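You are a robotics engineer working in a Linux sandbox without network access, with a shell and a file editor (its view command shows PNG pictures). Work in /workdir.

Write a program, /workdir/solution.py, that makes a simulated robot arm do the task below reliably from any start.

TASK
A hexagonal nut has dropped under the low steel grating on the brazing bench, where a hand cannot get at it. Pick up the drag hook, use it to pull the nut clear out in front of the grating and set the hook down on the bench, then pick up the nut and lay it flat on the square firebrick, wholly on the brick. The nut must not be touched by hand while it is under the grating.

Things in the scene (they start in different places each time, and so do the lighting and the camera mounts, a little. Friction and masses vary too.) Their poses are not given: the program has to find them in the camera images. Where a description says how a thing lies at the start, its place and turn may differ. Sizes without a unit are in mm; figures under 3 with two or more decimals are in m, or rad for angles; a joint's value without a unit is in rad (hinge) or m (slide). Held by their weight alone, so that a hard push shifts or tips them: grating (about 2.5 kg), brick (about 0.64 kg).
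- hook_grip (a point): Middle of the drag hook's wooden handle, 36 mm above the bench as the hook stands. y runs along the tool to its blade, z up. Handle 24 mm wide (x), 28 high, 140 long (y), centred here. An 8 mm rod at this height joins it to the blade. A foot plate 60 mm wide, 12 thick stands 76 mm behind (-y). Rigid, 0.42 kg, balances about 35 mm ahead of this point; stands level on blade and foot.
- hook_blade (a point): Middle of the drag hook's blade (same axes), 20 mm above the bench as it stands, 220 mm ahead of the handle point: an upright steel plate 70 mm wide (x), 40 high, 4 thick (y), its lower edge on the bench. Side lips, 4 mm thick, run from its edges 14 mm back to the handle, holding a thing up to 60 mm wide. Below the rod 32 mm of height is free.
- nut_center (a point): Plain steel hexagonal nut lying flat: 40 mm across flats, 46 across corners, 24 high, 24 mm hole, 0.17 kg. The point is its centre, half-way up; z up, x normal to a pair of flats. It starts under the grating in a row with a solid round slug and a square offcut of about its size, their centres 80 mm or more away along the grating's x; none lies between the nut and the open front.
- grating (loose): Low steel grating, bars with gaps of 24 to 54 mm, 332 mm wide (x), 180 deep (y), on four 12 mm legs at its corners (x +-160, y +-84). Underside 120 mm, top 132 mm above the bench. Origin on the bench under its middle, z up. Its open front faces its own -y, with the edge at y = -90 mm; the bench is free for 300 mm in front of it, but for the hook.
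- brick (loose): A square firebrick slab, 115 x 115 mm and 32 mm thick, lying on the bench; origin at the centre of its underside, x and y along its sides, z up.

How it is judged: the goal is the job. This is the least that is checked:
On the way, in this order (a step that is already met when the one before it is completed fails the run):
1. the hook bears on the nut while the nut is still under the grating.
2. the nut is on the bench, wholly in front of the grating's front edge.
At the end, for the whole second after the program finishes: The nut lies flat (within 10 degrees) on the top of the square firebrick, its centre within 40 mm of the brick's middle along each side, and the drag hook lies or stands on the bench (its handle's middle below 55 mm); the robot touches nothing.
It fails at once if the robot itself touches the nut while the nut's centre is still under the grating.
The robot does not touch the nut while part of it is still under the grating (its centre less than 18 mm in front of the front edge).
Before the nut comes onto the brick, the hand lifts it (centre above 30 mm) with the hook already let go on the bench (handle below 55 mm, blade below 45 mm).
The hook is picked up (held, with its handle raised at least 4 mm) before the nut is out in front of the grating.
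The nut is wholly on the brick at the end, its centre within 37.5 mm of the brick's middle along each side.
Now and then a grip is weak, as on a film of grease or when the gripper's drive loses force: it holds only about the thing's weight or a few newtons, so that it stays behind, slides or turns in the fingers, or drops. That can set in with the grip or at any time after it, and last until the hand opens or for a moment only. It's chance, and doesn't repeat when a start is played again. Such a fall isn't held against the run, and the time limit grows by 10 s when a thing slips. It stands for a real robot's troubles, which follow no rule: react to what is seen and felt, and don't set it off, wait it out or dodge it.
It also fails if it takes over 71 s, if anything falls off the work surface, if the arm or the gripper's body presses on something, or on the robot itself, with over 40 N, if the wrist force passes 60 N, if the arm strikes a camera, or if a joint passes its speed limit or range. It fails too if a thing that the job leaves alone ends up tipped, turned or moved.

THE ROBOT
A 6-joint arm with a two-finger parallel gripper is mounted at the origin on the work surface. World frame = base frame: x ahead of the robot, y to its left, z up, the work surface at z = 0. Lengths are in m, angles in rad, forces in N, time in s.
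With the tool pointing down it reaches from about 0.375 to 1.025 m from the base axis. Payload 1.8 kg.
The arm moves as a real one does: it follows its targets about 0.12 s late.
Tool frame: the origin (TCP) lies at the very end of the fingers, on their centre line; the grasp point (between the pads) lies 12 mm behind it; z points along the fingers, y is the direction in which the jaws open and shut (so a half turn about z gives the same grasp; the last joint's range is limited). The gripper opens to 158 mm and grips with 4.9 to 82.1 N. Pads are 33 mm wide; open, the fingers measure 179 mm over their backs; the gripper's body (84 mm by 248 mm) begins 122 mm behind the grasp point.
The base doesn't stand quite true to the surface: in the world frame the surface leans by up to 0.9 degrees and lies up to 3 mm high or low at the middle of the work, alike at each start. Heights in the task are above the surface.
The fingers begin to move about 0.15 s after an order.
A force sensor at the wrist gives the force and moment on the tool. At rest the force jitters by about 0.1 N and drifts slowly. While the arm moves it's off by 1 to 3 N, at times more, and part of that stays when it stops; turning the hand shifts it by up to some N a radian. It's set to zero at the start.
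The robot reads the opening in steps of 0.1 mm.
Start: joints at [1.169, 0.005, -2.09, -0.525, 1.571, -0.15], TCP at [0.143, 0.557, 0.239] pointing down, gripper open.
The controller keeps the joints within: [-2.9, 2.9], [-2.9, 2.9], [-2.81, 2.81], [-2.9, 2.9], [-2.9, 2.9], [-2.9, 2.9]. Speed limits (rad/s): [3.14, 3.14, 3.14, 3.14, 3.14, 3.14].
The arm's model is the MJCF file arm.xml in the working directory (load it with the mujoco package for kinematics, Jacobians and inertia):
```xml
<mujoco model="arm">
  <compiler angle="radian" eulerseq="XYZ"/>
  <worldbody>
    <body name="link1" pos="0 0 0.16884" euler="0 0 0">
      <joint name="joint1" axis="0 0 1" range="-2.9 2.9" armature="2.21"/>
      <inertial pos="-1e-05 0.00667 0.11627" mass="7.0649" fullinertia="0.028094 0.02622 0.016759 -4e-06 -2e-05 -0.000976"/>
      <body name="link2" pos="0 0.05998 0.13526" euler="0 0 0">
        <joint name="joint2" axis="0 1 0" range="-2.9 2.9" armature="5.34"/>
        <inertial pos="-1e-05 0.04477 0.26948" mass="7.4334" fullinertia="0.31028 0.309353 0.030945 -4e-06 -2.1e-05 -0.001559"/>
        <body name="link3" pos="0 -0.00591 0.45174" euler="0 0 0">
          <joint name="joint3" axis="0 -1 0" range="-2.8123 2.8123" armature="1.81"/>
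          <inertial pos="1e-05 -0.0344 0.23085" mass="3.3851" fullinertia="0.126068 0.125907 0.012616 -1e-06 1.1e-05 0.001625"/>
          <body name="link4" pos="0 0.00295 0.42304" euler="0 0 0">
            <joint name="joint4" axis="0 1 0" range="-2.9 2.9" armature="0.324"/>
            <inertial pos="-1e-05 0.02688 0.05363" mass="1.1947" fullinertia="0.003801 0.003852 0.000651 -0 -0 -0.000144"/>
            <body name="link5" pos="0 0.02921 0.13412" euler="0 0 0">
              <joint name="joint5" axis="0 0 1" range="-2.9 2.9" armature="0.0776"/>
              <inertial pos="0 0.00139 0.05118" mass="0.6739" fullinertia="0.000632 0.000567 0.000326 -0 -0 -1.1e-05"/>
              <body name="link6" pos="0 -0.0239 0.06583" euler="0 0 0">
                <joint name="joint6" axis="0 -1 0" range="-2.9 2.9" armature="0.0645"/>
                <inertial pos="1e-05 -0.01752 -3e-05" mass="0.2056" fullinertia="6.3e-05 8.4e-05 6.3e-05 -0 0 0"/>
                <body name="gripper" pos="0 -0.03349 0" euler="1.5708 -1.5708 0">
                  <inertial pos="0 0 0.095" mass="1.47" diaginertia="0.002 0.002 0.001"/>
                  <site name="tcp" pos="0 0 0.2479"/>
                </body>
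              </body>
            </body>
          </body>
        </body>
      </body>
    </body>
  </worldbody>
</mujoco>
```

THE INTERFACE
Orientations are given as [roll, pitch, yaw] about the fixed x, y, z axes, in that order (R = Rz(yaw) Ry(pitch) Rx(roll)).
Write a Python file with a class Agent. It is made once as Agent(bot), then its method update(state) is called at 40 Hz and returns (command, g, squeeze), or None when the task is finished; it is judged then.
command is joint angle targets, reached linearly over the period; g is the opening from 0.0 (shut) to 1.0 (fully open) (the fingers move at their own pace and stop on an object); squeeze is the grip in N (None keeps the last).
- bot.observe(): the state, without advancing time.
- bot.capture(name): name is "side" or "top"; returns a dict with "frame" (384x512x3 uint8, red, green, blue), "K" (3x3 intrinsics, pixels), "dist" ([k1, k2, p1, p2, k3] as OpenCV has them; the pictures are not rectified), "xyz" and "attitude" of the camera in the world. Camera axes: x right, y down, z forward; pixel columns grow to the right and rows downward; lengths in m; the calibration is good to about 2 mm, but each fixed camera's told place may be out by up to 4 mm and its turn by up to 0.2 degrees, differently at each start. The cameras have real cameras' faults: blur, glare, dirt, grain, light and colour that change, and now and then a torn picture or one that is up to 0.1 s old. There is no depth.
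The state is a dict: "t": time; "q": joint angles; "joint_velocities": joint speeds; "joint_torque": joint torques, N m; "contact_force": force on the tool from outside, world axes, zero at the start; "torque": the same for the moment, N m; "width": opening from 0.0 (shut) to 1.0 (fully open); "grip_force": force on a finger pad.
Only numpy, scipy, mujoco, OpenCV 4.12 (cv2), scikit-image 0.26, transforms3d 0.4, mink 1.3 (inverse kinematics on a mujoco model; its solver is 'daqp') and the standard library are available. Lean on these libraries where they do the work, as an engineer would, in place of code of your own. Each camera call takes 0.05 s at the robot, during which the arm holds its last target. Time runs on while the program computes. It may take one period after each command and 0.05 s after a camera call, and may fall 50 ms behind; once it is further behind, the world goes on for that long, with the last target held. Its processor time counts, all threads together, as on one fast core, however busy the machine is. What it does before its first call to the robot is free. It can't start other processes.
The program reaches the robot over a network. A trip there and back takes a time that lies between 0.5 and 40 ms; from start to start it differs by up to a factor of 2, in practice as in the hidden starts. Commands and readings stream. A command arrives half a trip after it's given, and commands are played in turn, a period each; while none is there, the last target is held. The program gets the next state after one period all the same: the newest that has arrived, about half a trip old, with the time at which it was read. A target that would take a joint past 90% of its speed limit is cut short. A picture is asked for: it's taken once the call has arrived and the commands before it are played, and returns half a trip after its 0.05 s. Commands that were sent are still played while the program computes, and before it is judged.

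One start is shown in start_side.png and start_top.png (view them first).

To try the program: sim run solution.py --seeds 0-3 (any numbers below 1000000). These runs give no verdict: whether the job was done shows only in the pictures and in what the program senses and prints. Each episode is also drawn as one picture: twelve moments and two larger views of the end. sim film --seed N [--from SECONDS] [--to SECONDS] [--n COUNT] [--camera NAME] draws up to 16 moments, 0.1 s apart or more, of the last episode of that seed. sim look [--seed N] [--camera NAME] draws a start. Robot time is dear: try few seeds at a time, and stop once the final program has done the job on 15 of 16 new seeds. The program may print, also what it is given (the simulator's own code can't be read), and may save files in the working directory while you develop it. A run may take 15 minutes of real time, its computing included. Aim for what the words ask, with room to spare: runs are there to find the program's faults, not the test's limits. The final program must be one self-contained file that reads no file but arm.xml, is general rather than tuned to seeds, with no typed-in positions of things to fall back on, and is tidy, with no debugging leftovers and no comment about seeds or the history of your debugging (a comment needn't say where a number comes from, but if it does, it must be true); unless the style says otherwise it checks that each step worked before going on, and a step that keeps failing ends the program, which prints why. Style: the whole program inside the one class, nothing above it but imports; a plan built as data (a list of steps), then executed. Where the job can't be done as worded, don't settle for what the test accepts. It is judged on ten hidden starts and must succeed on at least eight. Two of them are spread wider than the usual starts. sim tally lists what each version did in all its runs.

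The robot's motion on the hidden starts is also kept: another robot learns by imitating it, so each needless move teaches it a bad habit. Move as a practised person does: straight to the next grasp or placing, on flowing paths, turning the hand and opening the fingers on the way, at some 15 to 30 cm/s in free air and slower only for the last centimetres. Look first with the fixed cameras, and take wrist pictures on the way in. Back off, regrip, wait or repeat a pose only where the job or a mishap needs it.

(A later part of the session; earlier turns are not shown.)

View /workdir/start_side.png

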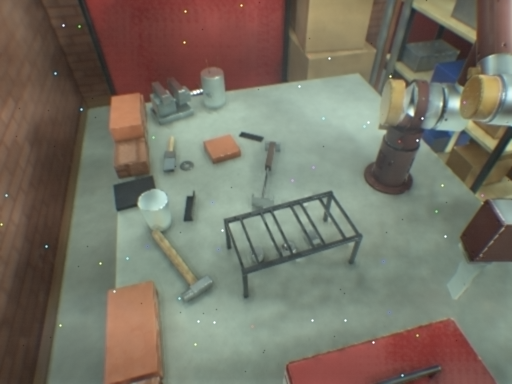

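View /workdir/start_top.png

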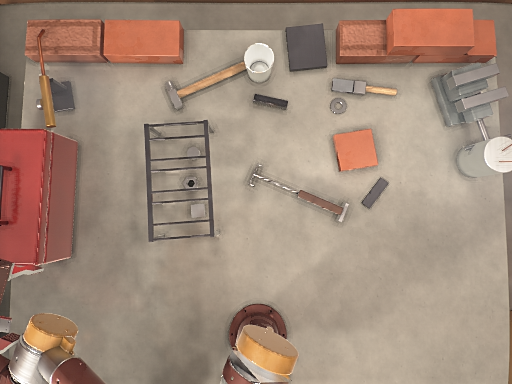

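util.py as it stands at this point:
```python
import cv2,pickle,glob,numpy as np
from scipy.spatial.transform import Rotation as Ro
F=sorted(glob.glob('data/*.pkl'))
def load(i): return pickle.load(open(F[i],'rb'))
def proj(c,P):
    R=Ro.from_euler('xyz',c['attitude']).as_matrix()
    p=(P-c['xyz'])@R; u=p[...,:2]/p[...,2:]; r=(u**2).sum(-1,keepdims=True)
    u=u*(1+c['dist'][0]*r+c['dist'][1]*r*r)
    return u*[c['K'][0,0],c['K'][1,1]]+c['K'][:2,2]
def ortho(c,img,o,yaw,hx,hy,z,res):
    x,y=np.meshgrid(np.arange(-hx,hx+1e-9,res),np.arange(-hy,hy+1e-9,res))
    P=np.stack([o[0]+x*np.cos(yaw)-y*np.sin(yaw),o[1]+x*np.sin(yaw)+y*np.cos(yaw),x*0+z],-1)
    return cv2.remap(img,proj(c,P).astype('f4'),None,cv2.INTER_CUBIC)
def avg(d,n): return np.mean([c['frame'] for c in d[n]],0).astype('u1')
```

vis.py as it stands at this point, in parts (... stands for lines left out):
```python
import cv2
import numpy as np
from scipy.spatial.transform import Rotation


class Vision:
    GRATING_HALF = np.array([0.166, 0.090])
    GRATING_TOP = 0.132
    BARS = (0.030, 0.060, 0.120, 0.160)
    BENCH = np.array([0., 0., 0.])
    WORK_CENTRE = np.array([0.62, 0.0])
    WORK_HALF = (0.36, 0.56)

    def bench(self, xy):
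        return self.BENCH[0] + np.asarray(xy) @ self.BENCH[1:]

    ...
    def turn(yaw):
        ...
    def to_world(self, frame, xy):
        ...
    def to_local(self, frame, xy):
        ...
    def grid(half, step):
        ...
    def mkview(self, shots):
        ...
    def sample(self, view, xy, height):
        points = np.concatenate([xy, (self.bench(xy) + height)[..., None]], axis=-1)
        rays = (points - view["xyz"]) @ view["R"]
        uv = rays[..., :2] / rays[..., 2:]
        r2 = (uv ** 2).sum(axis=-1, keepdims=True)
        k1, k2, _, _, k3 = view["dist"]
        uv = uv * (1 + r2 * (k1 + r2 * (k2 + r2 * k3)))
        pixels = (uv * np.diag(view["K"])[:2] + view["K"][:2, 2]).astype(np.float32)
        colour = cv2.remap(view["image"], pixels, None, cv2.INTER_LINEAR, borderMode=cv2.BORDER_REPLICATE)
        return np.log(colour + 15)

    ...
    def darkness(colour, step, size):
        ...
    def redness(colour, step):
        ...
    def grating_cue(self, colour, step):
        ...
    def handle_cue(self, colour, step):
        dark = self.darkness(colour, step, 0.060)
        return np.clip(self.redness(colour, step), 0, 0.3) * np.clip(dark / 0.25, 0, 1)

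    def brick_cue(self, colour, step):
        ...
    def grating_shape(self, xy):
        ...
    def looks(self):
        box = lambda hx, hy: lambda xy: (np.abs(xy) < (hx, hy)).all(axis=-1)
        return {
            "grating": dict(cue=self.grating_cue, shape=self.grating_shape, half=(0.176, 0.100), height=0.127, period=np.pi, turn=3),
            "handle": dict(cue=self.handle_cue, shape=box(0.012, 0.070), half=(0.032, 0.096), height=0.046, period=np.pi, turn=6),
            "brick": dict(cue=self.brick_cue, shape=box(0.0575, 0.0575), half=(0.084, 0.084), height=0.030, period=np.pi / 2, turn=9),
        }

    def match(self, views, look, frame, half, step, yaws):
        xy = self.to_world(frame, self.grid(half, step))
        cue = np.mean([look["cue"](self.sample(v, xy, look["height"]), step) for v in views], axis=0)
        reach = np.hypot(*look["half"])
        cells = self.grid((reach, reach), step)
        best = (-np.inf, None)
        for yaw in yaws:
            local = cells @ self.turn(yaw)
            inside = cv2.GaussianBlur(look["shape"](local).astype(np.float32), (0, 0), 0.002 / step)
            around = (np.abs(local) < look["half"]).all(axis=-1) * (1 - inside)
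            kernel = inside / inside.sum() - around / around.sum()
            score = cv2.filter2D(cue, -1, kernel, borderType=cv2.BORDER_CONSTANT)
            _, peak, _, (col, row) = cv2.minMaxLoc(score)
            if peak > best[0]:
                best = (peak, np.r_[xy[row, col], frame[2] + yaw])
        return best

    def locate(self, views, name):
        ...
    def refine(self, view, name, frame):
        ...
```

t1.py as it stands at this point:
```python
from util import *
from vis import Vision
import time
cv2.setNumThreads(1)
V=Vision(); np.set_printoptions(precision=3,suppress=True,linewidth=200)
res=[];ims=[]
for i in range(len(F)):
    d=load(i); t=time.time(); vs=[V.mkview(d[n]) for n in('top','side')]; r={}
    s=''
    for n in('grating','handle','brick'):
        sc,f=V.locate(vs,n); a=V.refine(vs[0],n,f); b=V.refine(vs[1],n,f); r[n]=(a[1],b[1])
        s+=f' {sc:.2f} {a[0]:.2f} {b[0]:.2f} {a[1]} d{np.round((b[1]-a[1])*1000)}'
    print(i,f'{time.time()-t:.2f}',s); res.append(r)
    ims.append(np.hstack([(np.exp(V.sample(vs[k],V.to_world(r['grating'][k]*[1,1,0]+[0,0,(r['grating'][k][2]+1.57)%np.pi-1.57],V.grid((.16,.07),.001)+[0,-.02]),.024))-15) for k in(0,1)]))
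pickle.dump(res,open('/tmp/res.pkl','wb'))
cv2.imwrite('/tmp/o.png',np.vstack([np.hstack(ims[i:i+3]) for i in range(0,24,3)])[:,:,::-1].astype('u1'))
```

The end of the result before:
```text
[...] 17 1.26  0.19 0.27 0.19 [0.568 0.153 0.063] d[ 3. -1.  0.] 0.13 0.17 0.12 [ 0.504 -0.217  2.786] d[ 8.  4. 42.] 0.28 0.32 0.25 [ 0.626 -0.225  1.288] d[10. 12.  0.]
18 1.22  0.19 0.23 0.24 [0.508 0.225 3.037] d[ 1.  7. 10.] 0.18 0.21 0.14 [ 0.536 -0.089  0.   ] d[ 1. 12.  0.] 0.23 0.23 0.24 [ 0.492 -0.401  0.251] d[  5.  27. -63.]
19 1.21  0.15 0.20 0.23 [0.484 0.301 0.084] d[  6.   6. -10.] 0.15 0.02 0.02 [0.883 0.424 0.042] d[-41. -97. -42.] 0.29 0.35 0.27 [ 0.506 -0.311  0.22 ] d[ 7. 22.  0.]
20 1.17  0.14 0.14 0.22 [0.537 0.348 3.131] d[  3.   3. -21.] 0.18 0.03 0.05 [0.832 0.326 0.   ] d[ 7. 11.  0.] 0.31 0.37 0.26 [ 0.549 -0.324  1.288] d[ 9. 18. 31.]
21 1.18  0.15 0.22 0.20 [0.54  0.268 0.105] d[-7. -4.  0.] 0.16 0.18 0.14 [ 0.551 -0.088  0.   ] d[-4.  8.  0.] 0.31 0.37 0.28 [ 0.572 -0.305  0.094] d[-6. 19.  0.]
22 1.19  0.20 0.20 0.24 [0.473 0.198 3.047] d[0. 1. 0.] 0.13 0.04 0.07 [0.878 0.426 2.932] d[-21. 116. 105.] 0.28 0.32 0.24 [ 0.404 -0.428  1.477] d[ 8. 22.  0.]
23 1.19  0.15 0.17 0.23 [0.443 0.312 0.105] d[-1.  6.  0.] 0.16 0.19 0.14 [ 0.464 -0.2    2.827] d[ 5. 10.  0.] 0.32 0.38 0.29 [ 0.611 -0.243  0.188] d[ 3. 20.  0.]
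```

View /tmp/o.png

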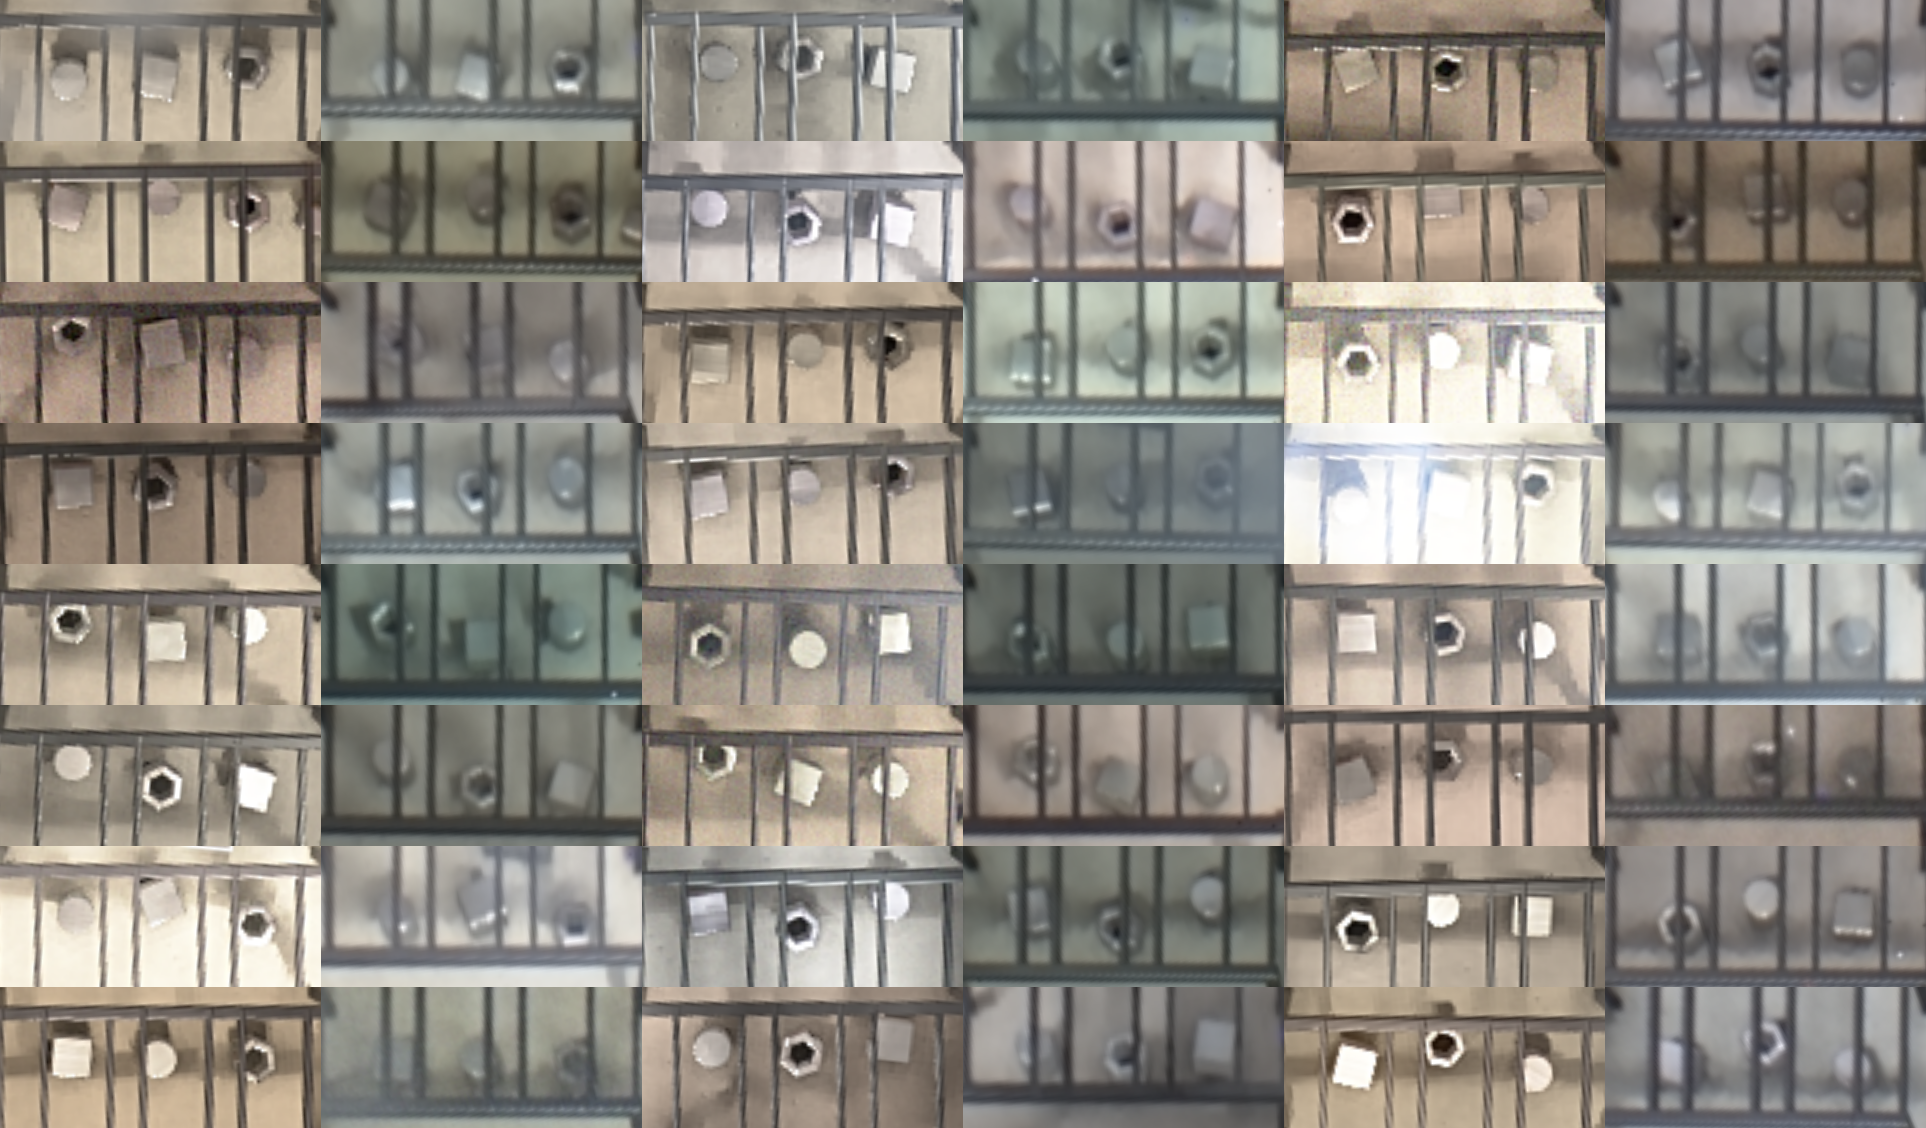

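```bash
cd /workdir; cat > probe.py <<'E'
import numpy as np, mujoco, mink, pickle, time
from scipy.spatial.transform import Rotation
class Agent:
    DOWN=np.array([[0.,1,0],[1,0,0],[0,0,-1]])
    def __init__(s,bot):
        s.bot=bot; s.model=mujoco.MjModel.from_xml_path('arm.xml'); s.cfg=mink.Configuration(s.model); s.fkc=mink.Configuration(s.model)
        s.task=mink.FrameTask('tcp','site',1.0,0.3); s.g=0.; s.log=[]; s.gen=s.run()
    def fk(s,q):
        s.fkc.update(q); T=s.fkc.get_transform_frame_to_world('tcp','site'); return T.translation(),T.rotation().as_matrix()
    def ik(s,p):
        R=Rotation.from_euler('z',p[3]).as_matrix()@s.DOWN
        s.task.set_target(mink.SE3.from_rotation_and_translation(mink.SO3.from_matrix(R),p[:3]))
        for _ in range(2): s.cfg.integrate_inplace(mink.solve_ik(s.cfg,[s.task],1.0,'daqp',damping=1e-6,limits=[]),1.0)
        return s.cfg.q.copy()
    def move(s,wps,v=0.3):
        P=np.array([s.pose]+wps,float); d=np.diff(P,axis=0)
        T=np.r_[0,np.cumsum(np.maximum(np.linalg.norm(d[:,:3],axis=1)/v,abs(d[:,3])/1.0))]
        w=np.hanning(18)[1:-1]; w/=w.sum(); t=np.arange(-len(w)+1,T[-1]*40+len(w)+1)/40
        X=np.stack([np.convolve(np.interp(t,T,c),w,'valid') for c in P.T],1)
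        for x in X: s.pose=x; yield
    def run(s):
        s.cfg.update(s.st['q']); p,R=s.fk(s.st['q']); H=R@s.DOWN.T; yaw=np.arctan2(H[1,0],H[0,0]); print(p,H,yaw)
        s.pose=np.r_[p,yaw]; Y=np.round(yaw/np.pi)*np.pi
        for i,(x,y) in enumerate([(.55,.40),(.72,-.06),(.39,-.08),(.42,-.46),(.72,-.5)]):
            h=.24 if i<2 else .1
            yield from s.move([np.r_[s.pose[:2],h,s.pose[3]],[x,y,h,Y],[x,y,.012,Y]])
            for _ in range(12): yield
            f0=s.st['contact_force'].copy(); print('err',(s.fk(s.st['q'])[0]-s.pose[:3])*1000,'f',f0,s.st['torque'])
            while s.st['contact_force'][2]-f0[2]<4 and s.pose[2]>-.015:
                s.pose=s.pose-[0,0,.012/40,0]; yield
            print('touch',s.fk(s.st['q'])[0],s.pose[2],s.st['contact_force'])
        yield from s.move([s.pose+[0,0,.05,0]])
        pickle.dump(s.log,open('/workdir/probe.pkl','wb'))
    def update(s,st):
        s.st=st
        try: next(s.gen)
        except StopIteration: return None
        t=time.process_time(); q=s.ik(s.pose); s.log.append((st,s.pose.copy(),q,s.fk(st['q'])[0],time.process_time()-t))
        return q,s.g,20
E
sim run probe.py --seeds 0; ls pics
```

```text
seed 0: ran (21.7 s)
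  peaks (forces smoothed over 0.04 s; joint_speed as a share of its limit): {'wrist_N': 45.92, 'joint_speed': 0.48}
  printed:
    [0.13995831 0.55076507 0.23194793] [[ 0.96873041  0.24803623  0.00627861]
     [-0.24810307  0.96862608  0.01443523]
     [-0.00250117 -0.01554159  0.99987609]] -0.2507224112453988
    err [1.08428377 0.92736965 2.06520938] f [-0.31257568 -0.19466125 -0.00451349] [-0.03568283  0.01846067  0.00598542]
    touch [ 5.50089776e-01  4.00020825e-01 -1.33625927e-04] -0.0014999999999999953 [-6.31834681 -3.92307227 12.48372903]
    err [12.61543375 -2.17804428 14.71106151] f [-8.69160812  2.8916468  40.1355249 ] [ 0.61012315  1.80935172 -0.11652718]
    touch [ 0.73264939 -0.062208    0.02666769] 0.010200000000000002 [-12.09626932   3.74358869  44.17782514]
    err [ 1.70151845 -1.02532865  1.61327906] f [-0.3307592  -0.11119283  0.14549639] [-0.03261877  0.0369725  -0.0017533 ]
    touch [ 0.38998825 -0.08028408 -0.00184202] -0.0032999999999999948 [-7.9272368   2.25913594 16.31147168]
    err [-0.96253268  2.11686291 -1.82856804] f [-0.38176587 -0.36843346  0.73881751] [-0.08447265 -0.00228798  0.01075266]
    touch [ 0.42008514 -0.46010439 -0.00344139] -0.004799999999999994 [-3.14296992  4.04318372  9.10938699]
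    err [ 0.22741069 -0.6399672   0.05915996] f [-0.41210138  0.0959615   0.26669994] [-0.03865236  0.04370401  0.01022118]
    touch [ 0.72010664 -0.49996403 -0.0042233 ] -0.005699999999999994 [-4.5991012   3.33523281  8.36044718]
seed 0 drawn, picture: /workdir/pics/film_25_0.png
1 run
film_25_0.png
look_1.png
```

View /workdir/pics/film_25_0.png

```bash
cd /workdir; python - <<'E'
import pickle,numpy as np
np.set_printoptions(precision=2,suppress=True,linewidth=200)
L=pickle.load(open('probe.pkl','rb'))
print(np.mean([l[4] for l in L]))
for st,pose,q,p,_ in L[0:200:4]+L[420:560:4]: print(f"{st['t']:.2f}",pose[:3]*1000,(p-pose[:3])*1000,(st['q']-q)*1000,st['contact_force'],st['torque'],round(st['width'],2))
E
```

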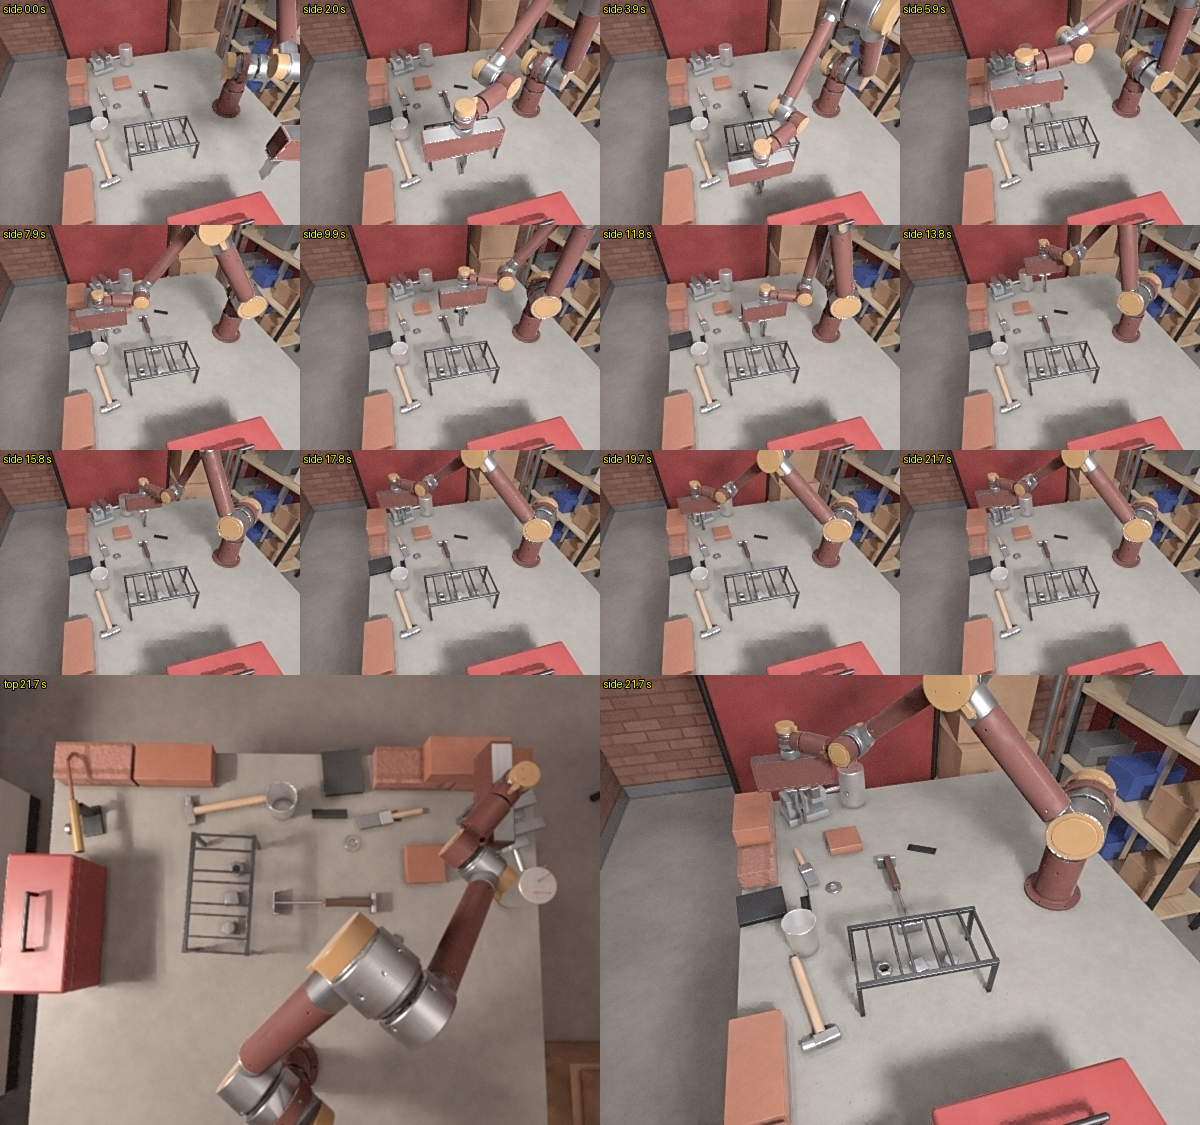

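```text
0.00020861665686274623
0.00 [139.96 550.77 231.95] [0. 0. 0.] [-0.08  6.55 15.14 24.32  0.14 -0.1 ] [0. 0. 0.] [-0. -0.  0.] 1.0
0.10 [140.46 550.58 232.77] [-0.65 -0.64 -1.53] [ 0.54  5.68  8.58 15.94  0.14  1.28] [0.44 1.37 1.4 ] [ 0.16 -0.06  0.01] 1.0
0.20 [146.93 548.2  235.91] [-9.31 -1.8  -7.77] [13.62  6.88 -6.95  0.1   0.73 17.42] [-1.71  0.23 -1.84] [-0.05  0.15  0.  ] 0.96
0.30 [165.44 541.4  239.11] [-24.47   5.6   -7.18] [43.04  9.13 -7.16 -9.85  1.77 51.33] [-2.8   1.54  1.06] [ 0.12  0.27 -0.  ] 0.79
0.40 [192.24 531.54 240.  ] [-36.48  11.33  -4.52] [ 66.85   5.13  -6.76 -10.86   1.17  81.36] [-3.21  0.63  0.65] [ 0.02  0.17 -0.01] 0.61
0.50 [220.39 521.19 240.  ] [-40.38  13.72  -1.95] [74.74 -1.48 -7.53 -7.43  0.54 92.49] [-1.03  0.61  1.26] [-0.01  0.09  0.  ] 0.42
0.60 [248.55 510.84 240.  ] [-40.91  13.57  -2.04] [ 74.6   -6.7  -12.25  -5.78   0.21  94.28] [-1.73  0.04 -0.72] [-0.02  0.02  0.  ] 0.23
0.70 [276.71 500.49 240.  ] [-40.89  13.52  -0.28] [ 73.17 -15.26 -17.48  -5.24   0.05  93.62] [-1.84 -0.38 -0.22] [-0.07  0.02 -0.  ] 0.05
0.80 [304.86 490.13 240.  ] [-40.51  14.26   1.75] [ 71.58 -22.42 -21.26  -5.57   0.1   92.19] [-1.19  0.45 -0.94] [-0.03  0.01 -0.  ] 0.01
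0.90 [333.02 479.78 240.  ] [-40.7   14.04   1.47] [ 69.56 -27.   -26.6   -5.57   0.13  90.36] [-1.56 -1.32 -0.97] [-0.04  0.03  0.  ] 0.0
1.00 [361.18 469.43 240.  ] [-40.6   14.25   1.63] [ 67.4  -31.21 -31.24  -6.39   0.07  88.26] [ 0.17  0.31 -1.43] [-0.06  0.03 -0.  ] 0.0
1.10 [389.33 459.07 240.  ] [-40.51  14.48   1.72] [ 65.07 -34.99 -35.95  -7.73   0.1   86.03] [-0.23 -0.18 -0.75] [-0.05  0.04  0.  ] 0.0
1.20 [417.49 448.72 240.  ] [-40.58  14.5    1.64] [ 62.55 -38.46 -40.56  -8.34   0.1   83.6 ] [ 1.02  1.47 -0.89] [-0.04  0.03 -0.  ] 0.0
1.30 [445.65 438.37 240.  ] [-40.67  14.6    1.5 ] [ 60.03 -41.5  -45.26  -9.56   0.11  81.02] [-2.58 -0.47 -0.76] [-0.04  0.04  0.  ] 0.0
1.40 [473.8  428.02 240.  ] [-40.65  14.73   1.48] [ 57.42 -44.33 -49.82 -11.15   0.11  78.51] [-0.47  2.17 -1.08] [-0.05  0.03 -0.  ] 0.0
1.50 [501.94 417.67 239.98] [-40.67  14.82   1.38] [ 54.78 -46.85 -54.39 -12.84   0.11  75.86] [ 0.21  1.45 -0.34] [-0.04  0.05  0.  ] 0.0
1.60 [527.99 408.09 237.73] [-38.51  14.17   3.57] [ 49.53 -49.17 -52.96  -8.94   0.12  69.4 ] [-0.44  1.38  0.61] [-0.05  0.03 -0.  ] 0.0
1.70 [544.65 401.97 225.48] [-27.54  10.47  15.02] [ 34.65 -51.22 -27.19  17.35  -0.39  49.45] [ 0.61 -0.05  0.76] [-0.07 -0.08  0.01] 0.0
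1.80 [549.72 400.1  200.88] [-12.7    3.84  31.32] [ 14.71 -54.86  13.51  65.1   -1.02  22.56] [ 0.06 -0.24  1.32] [-0.16 -0.14  0.01] 0.0
1.90 [550.   400.   171.18] [-2.11  1.66 42.42] [  3.79 -59.53  37.68  91.66  -0.28   6.4 ] [ 1.79 -0.3   1.1 ] [-0.04 -0.13  0.01] 0.0
2.00 [550.   400.   141.18] [ 0.81  1.91 45.82] [  1.86 -65.97  39.3   97.77   0.08   1.81] [ 0.38 -0.13  1.38] [-0.01 -0.03 -0.  ] 0.0
2.10 [550.   400.   111.18] [-0.62  1.15 43.78] [  1.86 -70.7   31.69 100.55   0.15   0.89] [-1.24  0.    0.67] [-0.05  0.08  0.  ] 0.0
2.20 [550.   400.    81.18] [-0.01  1.5  44.17] [  1.88 -76.07  25.76  99.01   0.15   0.74] [-2.27 -0.89  0.3 ] [-0.02  0.03 -0.01] 0.0
2.30 [550.   400.    51.46] [ 0.44  1.69 44.01] [  1.85 -80.31  19.41  96.52   0.08   0.7 ] [-0.55  1.52  1.16] [-0.05  0.04 -0.  ] 0.0
2.40 [550.   400.    26.74] [ 0.55  1.78 38.69] [  1.84 -73.98  12.09  83.35   0.16   0.69] [-0.45 -0.37 -1.62] [-0.03  0.02  0.  ] 0.0
2.50 [550.   400.    14.33] [-0.33  1.13 23.  ] [  1.66 -46.15   5.38  52.35   0.09   0.66] [-1.28 -0.22 -2.39] [-0.04  0.02 -0.  ] 0.0
2.60 [550.   400.    12.02] [-1.85  0.34  6.6 ] [  1.69 -15.37   1.57  22.22   0.14   0.67] [-1.36 -1.14 -2.96] [-0.06  0.06  0.  ] 0.0
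2.70 [550. 400.  12.] [-0.74  0.97  1.68] [ 1.75 -3.55  1.37  6.47  0.08  0.68] [-0.79  0.3  -1.83] [-0.05  0.05  0.  ] 0.0
2.80 [550. 400.  12.] [0.94 2.02 2.77] [ 1.88 -3.12  2.04  1.    0.16  0.17] [-0.2   0.16 -0.24] [-0.02  0.02  0.  ] 0.0
2.90 [550. 400.  12.] [1.15 1.32 2.45] [ 0.88 -2.78  1.71  0.75  0.03  0.16] [-0.43 -0.51 -0.37] [-0.06  0.04 -0.01] 0.0
3.00 [550.  400.   11.4] [0.86 0.81 2.36] [ 0.38 -3.33  1.2   1.96  0.12  0.13] [-0.85 -0.8  -0.03] [-0.04  0.03 -0.  ] 0.0
3.10 [550.  400.   10.2] [0.45 0.36 2.43] [ 0.09 -4.26  0.53  3.35  0.12  0.19] [-0.24  0.34 -0.14] [-0.06  0.04  0.  ] 0.0
3.20 [550. 400.   9.] [0.5  0.23 2.28] [-0.1  -4.02  0.54  3.3   0.11  0.14] [-0.62 -0.41 -0.26] [-0.04  0.02  0.  ] 0.0
3.30 [550.  400.    7.8] [0.09 0.   1.71] [-0.12 -3.47  0.19  3.54  0.12  0.17] [-0.52 -0.31 -0.42] [-0.04  0.04  0.  ] 0.0
3.40 [550.  400.    6.6] [ 0.07 -0.02  1.61] [-0.14 -3.31  0.16  3.44  0.13  0.15] [-0.81 -0.33 -0.02] [-0.05  0.02  0.  ] 0.0
3.50 [550.  400.    5.4] [ 0.05 -0.01  1.58] [-0.11 -3.25  0.14  3.39  0.13 -0.27] [-0.44  0.2  -0.49] [-0.04  0.04 -0.01] 0.0
3.60 [550.  400.    4.2] [ 0.04 -0.02  1.56] [-0.11 -3.25  0.12  3.4   0.12 -0.26] [-0.98  0.13 -0.67] [-0.04  0.04  0.01] 0.0
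3.70 [550. 400.   3.] [0.04 0.01 1.58] [-0.08 -3.28  0.1   3.36  0.15 -0.31] [-0.71 -0.2  -0.19] [-0.04  0.04  0.  ] 0.0
3.80 [550.  400.    1.8] [ 0.02 -0.03  1.56] [-0.09 -3.28  0.08  3.41  0.08 -0.26] [-0.45 -0.21 -0.14] [-0.03  0.02 -0.01] 0.0
3.90 [550.  400.    0.6] [ 0.06 -0.03  1.59] [-0.12 -3.3   0.09  3.37  0.09 -0.26] [-0.52 -0.39 -0.68] [-0.04  0.03  0.01] 0.0
4.00 [550.  400.   -0.6] [0.06 0.01 1.6 ] [-0.08 -3.31  0.12  3.39  0.12 -0.26] [-1.1   0.21 -0.34] [-0.03  0.03 -0.01] 0.0
4.10 [550.  400.   -1.5] [0.09 0.02 1.37] [-0.1  -2.77  0.03  2.57  0.14 -0.62] [-6.32 -3.92 12.48] [-1.05  1.89  0.06] 0.0
4.20 [550.   400.    -0.15] [0.66 0.37 0.03] [-0.05  0.96  0.2  -3.    0.11 -0.39] [-2.83 -1.54  6.34] [-0.48  0.83  0.01] 0.0
4.30 [550.   400.     9.89] [ 0.8   0.35 -9.97] [ -0.11  22.02  -0.1  -24.64  -0.01  -0.26] [-0.29 -0.75  1.49] [-0.03 -0.   -0.  ] 0.0
4.40 [550.   400.    32.81] [ -1.4   -1.05 -31.53] [ -0.44  62.5   -4.62 -62.93   0.17  -0.27] [-1.49  0.44 -3.42] [-0.03  0.02  0.  ] 0.0
4.50 [550.   400.    62.25] [ -3.02  -1.62 -44.2 ] [ -0.09  83.16 -12.49 -87.1    0.31  -0.28] [-0.09  0.66 -3.07] [ 0.02 -0.02  0.  ] 0.0
4.60 [550.   400.    92.25] [ -3.74  -2.17 -47.2 ] [ -0.18  83.08 -23.34 -98.22   0.05  -0.28] [ 0.21  0.43 -1.14] [-0.06  0.05  0.01] 0.0
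4.70 [550.   400.   122.25] [ -3.52  -1.9  -47.13] [  -0.04   77.66  -31.08 -101.71    0.18   -0.26] [-1.27 -2.17  0.07] [-0.02  0.03  0.01] 0.0
4.80 [550.   400.   152.25] [ -2.74  -1.61 -46.48] [  -0.16   71.33  -37.68 -103.8     0.05   -0.29] [-1.21 -1.18 -1.14] [-0.04  0.    0.  ] 0.0
4.90 [550.   400.   182.25] [ -2.91  -1.58 -46.83] [  -0.05   65.19  -44.99 -104.4     0.17   -0.24] [ 0.35 -1.38  0.48] [-0.03  0.02  0.  ] 0.0
10.50 [390. -80.  12.] [ 2.49 -1.4   1.93] [-0.34 -3.84  3.15  1.9  -0.4   0.11] [-0.44 -0.12  0.24] [-0.03  0.04 -0.  ] 0.0
10.60 [390.  -80.   11.7] [ 1.7  -1.03  1.91] [-0.28 -5.12  1.76  2.69 -0.43  0.03] [-0.33 -0.11  0.15] [-0.03  0.04 -0.  ] 0.0
10.70 [390.  -80.   10.5] [ 1.13 -0.77  2.49] [-0.28 -9.55  1.19  7.65 -0.45  0.04] [-0.16 -0.26  0.43] [-0.04  0.04 -0.01] 0.0
10.80 [390.  -80.    9.3] [ 0.67 -0.66  2.28] [-0.41 -9.81  0.88  8.78 -0.56  0.02] [-1.21 -0.89 -0.02] [-0.06  0.04  0.01] 0.0
10.90 [390.  -80.    8.1] [ 0.22 -0.44  1.85] [-0.38 -8.98  0.59  8.94 -0.53  0.03] [-0.3  -0.41 -0.2 ] [-0.05  0.04 -0.01] 0.0
11.00 [390.  -80.    6.9] [ 0.05 -0.32  1.65] [-0.35 -8.5   0.42  8.78 -0.46 -0.03] [-0.38 -0.14 -0.56] [-0.04  0.03 -0.  ] 0.0
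11.10 [390.  -80.    5.7] [-0.01 -0.28  1.58] [-0.34 -8.3   0.35  8.66 -0.41 -0.02] [-0.55 -0.53 -0.43] [-0.04  0.02  0.01] 0.0
11.20 [390.  -80.    4.5] [-0.   -0.29  1.57] [-0.37 -8.27  0.34  8.61 -0.42  0.05] [-0.99  0.26 -0.54] [-0.04  0.04  0.01] 0.0
11.30 [390.  -80.    3.3] [-0.03 -0.3   1.56] [-0.37 -8.24  0.28  8.54 -0.46  0.03] [-0.95 -0.47 -0.1 ] [-0.04  0.03  0.01] 0.0
11.40 [390.  -80.    2.1] [-0.02 -0.29  1.57] [-0.33 -8.28  0.26  8.54 -0.49 -0.01] [-0.69 -0.33 -0.4 ] [-0.05  0.03  0.  ] 0.0
11.50 [390.  -80.    0.9] [-0.03 -0.29  1.59] [-0.38 -8.33  0.17  8.47 -0.42 -0.  ] [-0.69 -0.15 -1.13] [-0.04  0.03 -0.  ] 0.0
11.60 [390.  -80.   -0.3] [-0.01 -0.3   1.59] [-0.36 -8.33  0.2   8.48 -0.44  0.02] [-0.79 -0.04 -0.23] [-0.03  0.03 -0.  ] 0.0
11.70 [390.  -80.   -1.5] [ 0.01 -0.31  1.6 ] [-0.35 -8.33  0.19  8.41 -0.47 -0.03] [-0.78 -0.38 -0.1 ] [-0.04  0.02  0.  ] 0.0
11.80 [390.  -80.   -2.7] [ 0.01 -0.31  1.61] [-0.4  -8.39  0.13  8.39 -0.41 -0.05] [-0.57 -0.07 -0.02] [-0.04  0.02  0.01] 0.0
11.90 [390.   -80.    -3.27] [ 0.05 -0.32  1.45] [-0.22 -6.05 -0.83  3.58 -0.61 -0.28] [-7.25  2.17 15.12] [0.86 2.08 0.06] 0.0
12.00 [390.   -80.    -0.59] [ 0.02 -0.33 -1.26] [ -0.05  10.9   -2.76 -17.99  -0.89  -0.34] [-11.45   3.83  26.6 ] [1.25 3.1  0.05] 0.0
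12.10 [390.   -80.    12.71] [ -0.03  -0.3  -14.45] [ -0.52  78.87  -3.06 -84.64  -0.27   0.01] [-1.08  0.32  1.59] [0.07 0.17 0.01] 0.0
12.20 [390.   -80.    38.12] [ -3.71   1.55 -33.9 ] [  -0.59  165.05  -12.35 -168.34    0.41    0.02] [-1.01 -0.13 -1.62] [0.08 0.08 0.  ] 0.0
12.30 [390.06 -80.74  67.21] [ -5.89   3.   -43.41] [   0.93  195.48  -29.58 -211.96   -0.1     1.69] [-1.64  0.06 -2.3 ] [-0.08  0.07  0.01] 0.0
12.40 [390.67 -88.46  89.46] [ -5.44  10.33 -37.52] [  18.5   148.04  -41.38 -180.55   -0.14   17.46] [-2.86  0.62 -1.8 ] [-0.08  0.06 -0.01] 0.0
12.50 [ 392.29 -109.03   98.82] [ -4.09  25.96 -20.3 ] [ 53.85  56.19 -42.94 -99.07   1.11  49.2 ] [-1.56  3.37  1.08] [ 0.11  0.04 -0.  ] 0.0
12.60 [ 394.56 -137.77  100.  ] [-4.12 38.97 -6.56] [ 79.15 -14.15 -43.53 -33.12   1.28  72.67] [-0.31  3.48  2.83] [ 0.13  0.02 -0.01] 0.0
12.70 [ 396.92 -167.68  100.  ] [-5.22 43.37 -2.31] [ 82.52 -40.8  -48.62 -10.41  -0.04  77.03] [-2.5  -2.3   0.24] [-0.05  0.15 -0.01] 0.0
12.80 [ 399.28 -197.58  100.  ] [-5.13 44.   -1.45] [ 77.56 -47.65 -53.61  -8.21  -0.14  73.42] [-2.3  -0.16 -0.01] [-0.11  0.06 -0.01] 0.0
12.90 [ 401.64 -227.49  100.  ] [-5.62 44.74 -2.16] [ 71.72 -49.46 -59.28  -9.32   0.24  68.16] [-1.28 -0.03 -1.55] [-0.04  0.05  0.  ] 0.0
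13.00 [ 404.01 -257.4   100.  ] [-5.41 44.86 -2.31] [ 66.05 -50.49 -64.26 -13.1    0.4   62.8 ] [-0.38 -1.9  -0.04] [-0.02  0.02 -0.01] 0.0
13.10 [ 406.37 -287.3   100.  ] [-5.14 44.83 -2.34] [ 60.73 -51.2  -68.72 -16.91   0.37  57.7 ] [ 0.13  1.47 -0.76] [-0.03  0.03  0.  ] 0.0
13.20 [ 408.73 -317.21  100.  ] [-5.12 45.05 -2.65] [ 55.87 -51.54 -73.23 -20.37   0.32  52.95] [-1.13  0.12  0.78] [-0.05  0.02  0.01] 0.0
13.30 [ 411.09 -347.12  100.  ] [-4.96 45.2  -2.85] [ 51.48 -51.75 -77.36 -23.97   0.34  48.57] [ 1.37 -0.06 -1.37] [-0.03  0.02 -0.01] 0.0
13.40 [ 413.45 -377.03  100.  ] [-4.85 45.34 -3.14] [ 47.43 -51.77 -81.28 -27.36   0.3   44.54] [ 0.58 -0.04 -0.62] [-0.03  0.03 -0.  ] 0.0
13.50 [ 415.81 -406.92   99.99] [-4.77 45.48 -3.47] [ 43.7  -51.79 -85.12 -30.65   0.31  40.93] [-1.63  0.77 -0.95] [-0.03  0.02  0.01] 0.0
13.60 [ 418.02 -434.95   98.1 ] [-4.5  43.76 -1.94] [ 38.78 -53.3  -83.97 -27.56   0.33  35.98] [-0.93  0.67 -2.29] [-0.04  0.03  0.  ] 0.0
13.70 [ 419.49 -453.54   86.75] [-3.26 32.91  8.6 ] [ 27.53 -61.01 -60.21   2.17  -0.01  25.26] [-0.7  -1.2   0.14] [-0.14  0.02 -0.  ] 0.0
13.80 [ 419.97 -459.59   62.84] [-1.93 16.03 25.59] [ 12.61 -75.17 -20.12  56.57  -0.41  11.57] [-1.51 -4.56  3.72] [-0.29  0.01  0.01] 0.0
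13.90 [ 420.   -460.     35.49] [-1.84  6.85 32.6 ] [  3.95 -81.69  -1.3   85.31  -0.16   3.14] [-1.73 -3.04  1.64] [-0.2   0.01  0.01] 0.0
```

```bash
cd /workdir; python - <<'E'
import numpy as np
P=np.array([[.55,.4,-.13],[.39,-.08,-1.84],[.42,-.46,-3.44],[.72,-.5,-4.22]]);A=np.c_[np.ones(4),P[:,:2]]
c=np.linalg.lstsq(A,P[:,2],rcond=None)[0];print(c,A@c-P[:,2])
s=open('vis.py').read()
s=s.replace("BENCH = np.array([0., 0., 0.])","BENCH = np.array([-0.0006, -0.0021, 0.0042])")
s=s.replace("""        dark = self.darkness(colour, step, 0.060)
        return np.clip(self.redness(colour, step), 0, 0.3) * np.clip(dark / 0.25, 0, 1)""","""        dark = self.darkness(colour, step, 0.060)
        side = int(0.050 / step) | 1
        red = cv2.morphologyEx(self.redness(colour, step), cv2.MORPH_TOPHAT, np.ones((side, side), np.uint8))
        return np.minimum(red, 0.3) * np.clip(dark / 0.25, 0, 1)""")
s=s.replace("- around / around.sum()","- 1.5 * around / around.sum()").replace("BORDER_CONSTANT","BORDER_REPLICATE").replace("height=0.127","height=0.125")
s+='''
    def unhidden(self, view, xy, height, grating):
        eye = view["xyz"]
        clear = np.ones(xy.shape[:2], bool)
        for level in (0.120, 0.126, 0.132):
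            share = (level - height) / (eye[2] - height)
            clear &= ~self.grating_shape(self.to_local(grating, xy + share * (eye[:2] - xy)))
        return cv2.erode(clear.astype(np.uint8), np.ones((3, 3), np.uint8)).astype(np.float32)

    def hole_map(self, view, xy, height, grating, step):
        grey = self.sample(view, xy, height).mean(axis=2)
        seen = self.unhidden(view, xy, height, grating)
        cells = self.grid((0.020, 0.020), step)
        radius, angle = np.hypot(cells[..., 0], cells[..., 1]), np.arctan2(cells[..., 1], cells[..., 0])
        def mean(image, patch):
            kernel = (patch / patch.sum()).astype(np.float32)
            share = cv2.filter2D(seen, -1, kernel)
            return cv2.filter2D(image * seen, -1, kernel) / np.maximum(share, 1e-3), share
        hole, hole_seen = mean(grey, radius < 0.009)
        rises, weights = [], []
        for a in np.arange(8) * np.pi / 4:
            ring, share = mean(grey, (radius > 0.013) & (radius < 0.019) & (np.cos(angle - a) > 0.92))
            rises.append(ring - hole); weights.append(share)
        rises, weights = np.array(rises), np.array(weights)
        total = weights.sum(axis=0) + 1e-3
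        m = (rises * weights).sum(axis=0) / total
        sd = np.sqrt(np.maximum(((rises - m) ** 2 * weights).sum(axis=0) / total,0))
        return (m - self.LAM * sd) * np.clip(hole_seen / 0.5, 0, 1) * np.clip(total / 5, 0, 1)
'''
open('vis.py','w').write(s)
E
python t1.py | cut -c1-250; cat > t2.py <<'E'
from util import *
from vis import Vision
V=Vision(); res=pickle.load(open('/tmp/res.pkl','rb')); np.set_printoptions(precision=3,suppress=True,linewidth=200)
for i in range(len(res)):
  d=load(i); vs=[V.mkview(d[n]) for n in('top','side')]; s=''
  for V.LAM in (0.5,1,1.5):
    G=V.grid((.15,.08),.0015); M=[]
    for k in(0,1):
        g=res[i]['grating'][k].copy(); g[2]=(g[2]+1.57)%np.pi-1.57
        M.append(V.hole_map(vs[k],V.to_world(g,G),.022,g,.0015))
    M.append(M[0]+cv2.dilate(M[1],np.ones((5,5))))
    for m in M[:3] if V.LAM==1 else M[2:]:
        p=G[np.unravel_index(m.argmax(),m.shape)]; far=np.linalg.norm(G-p,axis=-1)>.03
        s+=f' | {p[0]*1000:4.0f} {p[1]*1000:4.0f} {m.max():.2f}/{m[far].max():.2f}'
  print(f'{i:2d}',s)
E
python t2.py
```

```text
[-0.71967977 -1.96689101  4.15648068] [-0.00887755  0.02071429 -0.0177551   0.00591837]
0 1.24  0.15 0.20 0.14 [0.49  0.193 3.1  ] d[0. 3. 0.] 0.14 0.18 0.13 [ 0.476 -0.167  0.   ] d[ 5. 12.  0.] 0.24 0.31 0.20 [ 0.596 -0.396  0.063] d[  4.  21. -31.]
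1 1.08  0.12 0.12 0.16 [0.559 0.204 0.073] d[ 3. -1. 10.] 0.11 0.11 0.11 [ 0.678 -0.103  0.314] d[ 3. -4.  0.] 0.28 0.36 0.22 [ 0.52  -0.396  1.414] d[  4.  18. -31.]
2 1.09  0.16 0.15 0.18 [0.54  0.348 3.089] d[  0.   4. -21.] 0.15 0.17 0.12 [ 0.499 -0.187  2.827] d[ 5. 11.  0.] 0.23 0.32 0.18 [ 0.405 -0.383  0.094] d[  6.   7. -63.]
3 1.09  0.17 0.21 0.21 [0.572 0.283 0.031] d[  1.   5. -21.] 0.17 0.20 0.16 [ 0.58  -0.071  2.995] d[4. 7. 0.] 0.25 0.32 0.21 [ 0.631 -0.332  0.22 ] d[  4.  11. -31.]
4 1.16  0.17 0.14 0.22 [0.53  0.373 3.079] d[ 2.  1. 21.] 0.14 0.19 0.09 [0.829 0.262 0.   ] d[  2. 129.   0.] 0.16 0.25 0.12 [ 0.527 -0.396  0.126] d[  5.  34. -63.]
5 1.05  0.15 0.12 0.21 [0.46  0.328 0.052] d[  1.   6. -10.] 0.14 0.16 0.13 [ 0.632 -0.051  2.995] d[3. 4. 0.] 0.25 0.32 0.20 [ 0.417 -0.363  0.126] d[  7.   3. -31.]
6 1.18  0.20 0.24 0.20 [0.441 0.288 0.126] d[-0.  1.  0.] 0.10 0.13 0.09 [ 0.496 -0.222  0.272] d[  3.  10. -42.] 0.26 0.33 0.19 [ 0.41  -0.397  1.382] d[  6.  28. -31.]
7 1.16  0.16 0.19 0.20 [0.52  0.293 3.089] d[  3.   3. -10.] 0.18 0.22 0.16 [ 0.564 -0.061  2.827] d[6. 8. 0.] 0.27 0.35 0.20 [ 0.569 -0.374  0.   ] d[  6.  -3. -31.]
8 1.23  0.13 0.13 0.21 [0.5   0.29  0.052] d[-2.  7. 10.] 0.17 0.21 0.15 [ 0.477 -0.048  0.209] d[ 0. 12. 21.] 0.16 0.16 0.19 [ 0.46  -0.4    0.188] d[ 5. 27.  0.]
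9 1.20  0.15 0.20 0.16 [0.53  0.277 0.073] d[ -1.  -2. -10.] 0.15 0.19 0.12 [ 0.517 -0.14   0.314] d[ 1.  5. 21.] 0.23 0.30 0.17 [ 0.467 -0.374  1.288] d[ 9. 22. 31.]
10 1.09  0.11 0.20 0.08 [0.529 0.269 0.052] d[  6.   5. -31.] 0.12 0.18 0.08 [ 0.574 -0.049  0.188] d[ 7.  4. 21.] 0.26 0.37 0.19 [ 0.605 -0.369  1.351] d[13. 22. 31.]
11 1.17  0.06 0.09 0.15 [0.519 0.229 3.026] d[  9.   2. -10.] 0.07 0.07 0.12 [ 0.516 -0.239  2.89 ] d[14.  5.  0.] 0.14 0.13 0.20 [ 0.431 -0.456  1.571] d[16.  4.  0.]
12 1.08  0.17 0.19 0.21 [0.563 0.33  3.058] d[ 3. -3. 10.] 0.06 0.10 0.04 [ 0.658 -0.051  0.419] d[   8.    4. -105.] 0.25 0.32 0.20 [ 0.607 -0.232  1.319] d[ 7. 13.  0.]
13 1.07  0.11 0.11 0.19 [0.486 0.285 3.068] d[-5. -1. 10.] 0.15 0.16 0.13 [ 0.486 -0.113  0.314] d[ -2.   1. -42.] 0.23 0.29 0.19 [ 0.544 -0.34   0.283] d[ -3.  13. -31.]
14 1.05  0.16 0.15 0.23 [0.569 0.284 0.084] d[ 5. -4. 10.] 0.10 0.13 0.08 [ 0.66  -0.134  0.   ] d[3. 2. 0.] 0.26 0.34 0.22 [ 0.497 -0.299  1.288] d[ 8. 16.  0.]
15 1.19  0.18 0.16 0.22 [0.524 0.297 3.016] d[ 2.  1. 10.] 0.11 0.20 0.03 [ 0.512 -0.116 -0.042] d[3. 9. 0.] 0.28 0.38 0.19 [ 0.456 -0.376  0.157] d[ -0.   1. -63.]
16 1.25  0.15 0.17 0.22 [0.549 0.307 3.1  ] d[ 6.  1. 10.] 0.13 0.19 0.13 [ 0.517 -0.082  0.524] d[10.  9. 21.] 0.25 0.32 0.20 [ 0.491 -0.316  1.351] d[11. 24.  0.]
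17 1.13  0.17 0.24 0.15 [0.568 0.153 0.063] d[ 3. -4.  0.] 0.12 0.16 0.10 [ 0.503 -0.218  2.786] d[ 6. -0. 42.] 0.24 0.31 0.21 [ 0.626 -0.225  1.257] d[10. 11. 31.]
18 1.24  0.17 0.20 0.20 [0.508 0.225 3.026] d[ 1.  6. 21.] 0.16 0.19 0.13 [ 0.536 -0.091  0.   ] d[ 1. 12.  0.] 0.18 0.21 0.18 [ 0.493 -0.402  0.251] d[  2.  28. -63.]
19 1.13  0.13 0.17 0.19 [0.485 0.301 0.084] d[  3.   6. -10.] 0.11 0.14 0.10 [ 0.394 -0.206  2.869] d[  7.  13. -42.] 0.25 0.33 0.21 [ 0.505 -0.312  0.22 ] d[  7.  21. -31.]
20 1.08  0.11 0.11 0.18 [0.537 0.35  3.131] d[  3.  -0. -21.] 0.17 0.19 0.15 [ 0.496 -0.057  0.105] d[3. 2. 0.] 0.26 0.35 0.20 [ 0.55  -0.325  1.288] d[ 9. 19.  0.]
21 1.16  0.09 0.18 0.16 [0.54  0.268 0.105] d[ -7.  -5. -10.] 0.15 0.18 0.13 [ 0.551 -0.088  0.042] d[ -4.   5. -21.] 0.27 0.36 0.22 [ 0.572 -0.305  0.094] d[ -6.  17. -31.]
22 1.21  0.18 0.17 0.21 [0.473 0.198 3.047] d[-1.  0.  0.] 0.12 0.14 0.11 [ 0.395 -0.184  2.89 ] d[  5.   2. -42.] 0.23 0.30 0.19 [ 0.404 -0.428  1.477] d[  8.  23. -31.]
23 1.37  0.12 0.13 0.18 [0.443 0.312 0.105] d[-3.  4.  0.] 0.15 0.18 0.13 [ 0.465 -0.2    2.827] d[3. 9. 0.] 0.29 0.36 0.23 [ 0.61  -0.243  0.188] d[ 3. 17.  0.]
 0  |   86  -21 1.25/0.36 |   86  -21 0.67/0.17 |   87  -21 0.43/0.21 |   86  -21 1.11/0.24 |   86  -22 0.98/0.13
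 1  |    0  -33 1.23/0.53 |    0  -33 0.61/0.33 |   -3  -34 0.52/0.14 |    0  -33 1.12/0.32 |    0  -33 1.04/0.11
 2  |    2  -21 1.94/0.29 |    2  -21 1.32/0.17 |    5  -20 0.55/0.24 |    2  -21 1.86/0.25 |    2  -21 1.78/0.22
 3  |   88  -22 1.55/0.29 |   88  -22 1.11/0.17 |   88  -18 0.41/0.14 |   88  -22 1.49/0.24 |   88  -22 1.43/0.19
 4  |   -3   -8 1.51/0.34 |   -5   -8 0.80/0.27 |   -3   -6 0.65/0.29 |   -5   -8 1.45/0.32 |   -5   -8 1.40/0.31
 5  |  -92   -9 2.21/0.38 |  -92   -9 1.68/0.23 |  -92  -12 0.43/0.32 |  -92   -9 2.11/0.33 |  -92   -9 2.01/0.28
 6  |  -88  -39 1.25/0.69 |  -88  -39 1.07/0.36 |  150   54 0.62/0.22 |  -88  -39 1.17/0.62 |  -88  -39 1.08/0.55
 7  |   86  -27 1.68/0.41 |   86  -28 1.06/0.18 |   87  -22 0.55/0.17 |   86  -27 1.58/0.30 |   86  -27 1.49/0.21
 8  |  -87  -10 1.13/0.34 |  -87  -10 0.70/0.29 |  -87  -10 0.40/0.29 |  -87  -10 1.10/0.29 |  -87   -9 1.07/0.26
 9  |   -6  -24 1.37/0.48 |   -6  -26 0.85/0.27 |   -3  -24 0.38/0.37 |   -6  -26 1.23/0.37 |   -6  -26 1.10/0.33
10  |   90  -39 1.07/0.36 |   90  -39 0.83/0.24 | -150  -80 0.16/0.13 |   90  -39 0.95/0.24 |   90  -39 0.83/0.14
11  |   92  -27 0.89/0.27 |   92  -27 0.56/0.08 |   93  -27 0.28/0.12 |   92  -27 0.84/0.20 |   92  -27 0.79/0.14
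12  |  -90  -33 1.66/0.60 |  -90  -33 1.11/0.37 |  -88  -30 0.42/0.21 |  -90  -33 1.53/0.53 |  -90  -33 1.40/0.46
13  |  -93   -9 0.81/0.34 |  -93   -9 0.69/0.16 | -150  -80 0.18/0.07 |  -93   -9 0.74/0.18 |  -93   -9 0.68/0.15
14  |    2  -21 1.10/0.26 |    2  -21 0.86/0.20 |  150  -80 0.20/0.17 |    2  -21 1.03/0.22 |    2  -21 0.96/0.22
15  |    2   -9 1.64/0.69 |    2   -9 1.17/0.33 |    0  -10 0.41/0.21 |    2   -9 1.58/0.49 |    2   -9 1.52/0.28
16  |  -87  -39 0.99/0.44 |  -87  -39 0.70/0.16 |   60  -24 0.26/0.21 |  -87  -39 0.89/0.32 |  -87  -39 0.79/0.25
17  |   -3  -34 1.15/0.33 |   -3  -34 0.72/0.26 |   -3  -30 0.27/0.15 |   -3  -34 0.99/0.25 |   -3  -34 0.83/0.16
18  |   94  -10 1.13/0.40 |   94  -10 0.81/0.30 |   94  -12 0.18/0.15 |   94  -10 0.99/0.36 |   94  -10 0.86/0.31
19  |   -5   -8 1.71/0.45 |   -5   -8 1.23/0.26 |   -5   -9 0.43/0.40 |   -5   -8 1.66/0.41 |   -5   -8 1.61/0.37
20  |  -87   -6 1.58/0.40 |  -87   -6 1.36/0.28 |  -57   -8 0.16/0.15 |  -87   -6 1.47/0.29 |  -87   -6 1.37/0.24
21  |   96  -16 0.98/0.51 |   96  -16 0.76/0.42 |   93  -12 0.15/0.12 |   96  -16 0.91/0.41 |   96  -16 0.83/0.30
22  |   -2  -24 1.82/0.47 |   -2  -24 1.36/0.27 |    2  -22 0.41/0.20 |   -2  -24 1.77/0.33 |   -2  -24 1.71/0.19
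23  |   -2  -32 2.09/0.62 |   -2  -32 1.49/0.35 |    0  -34 0.55/0.53 |   -2  -32 2.04/0.58 |   -2  -32 1.99/0.54
```

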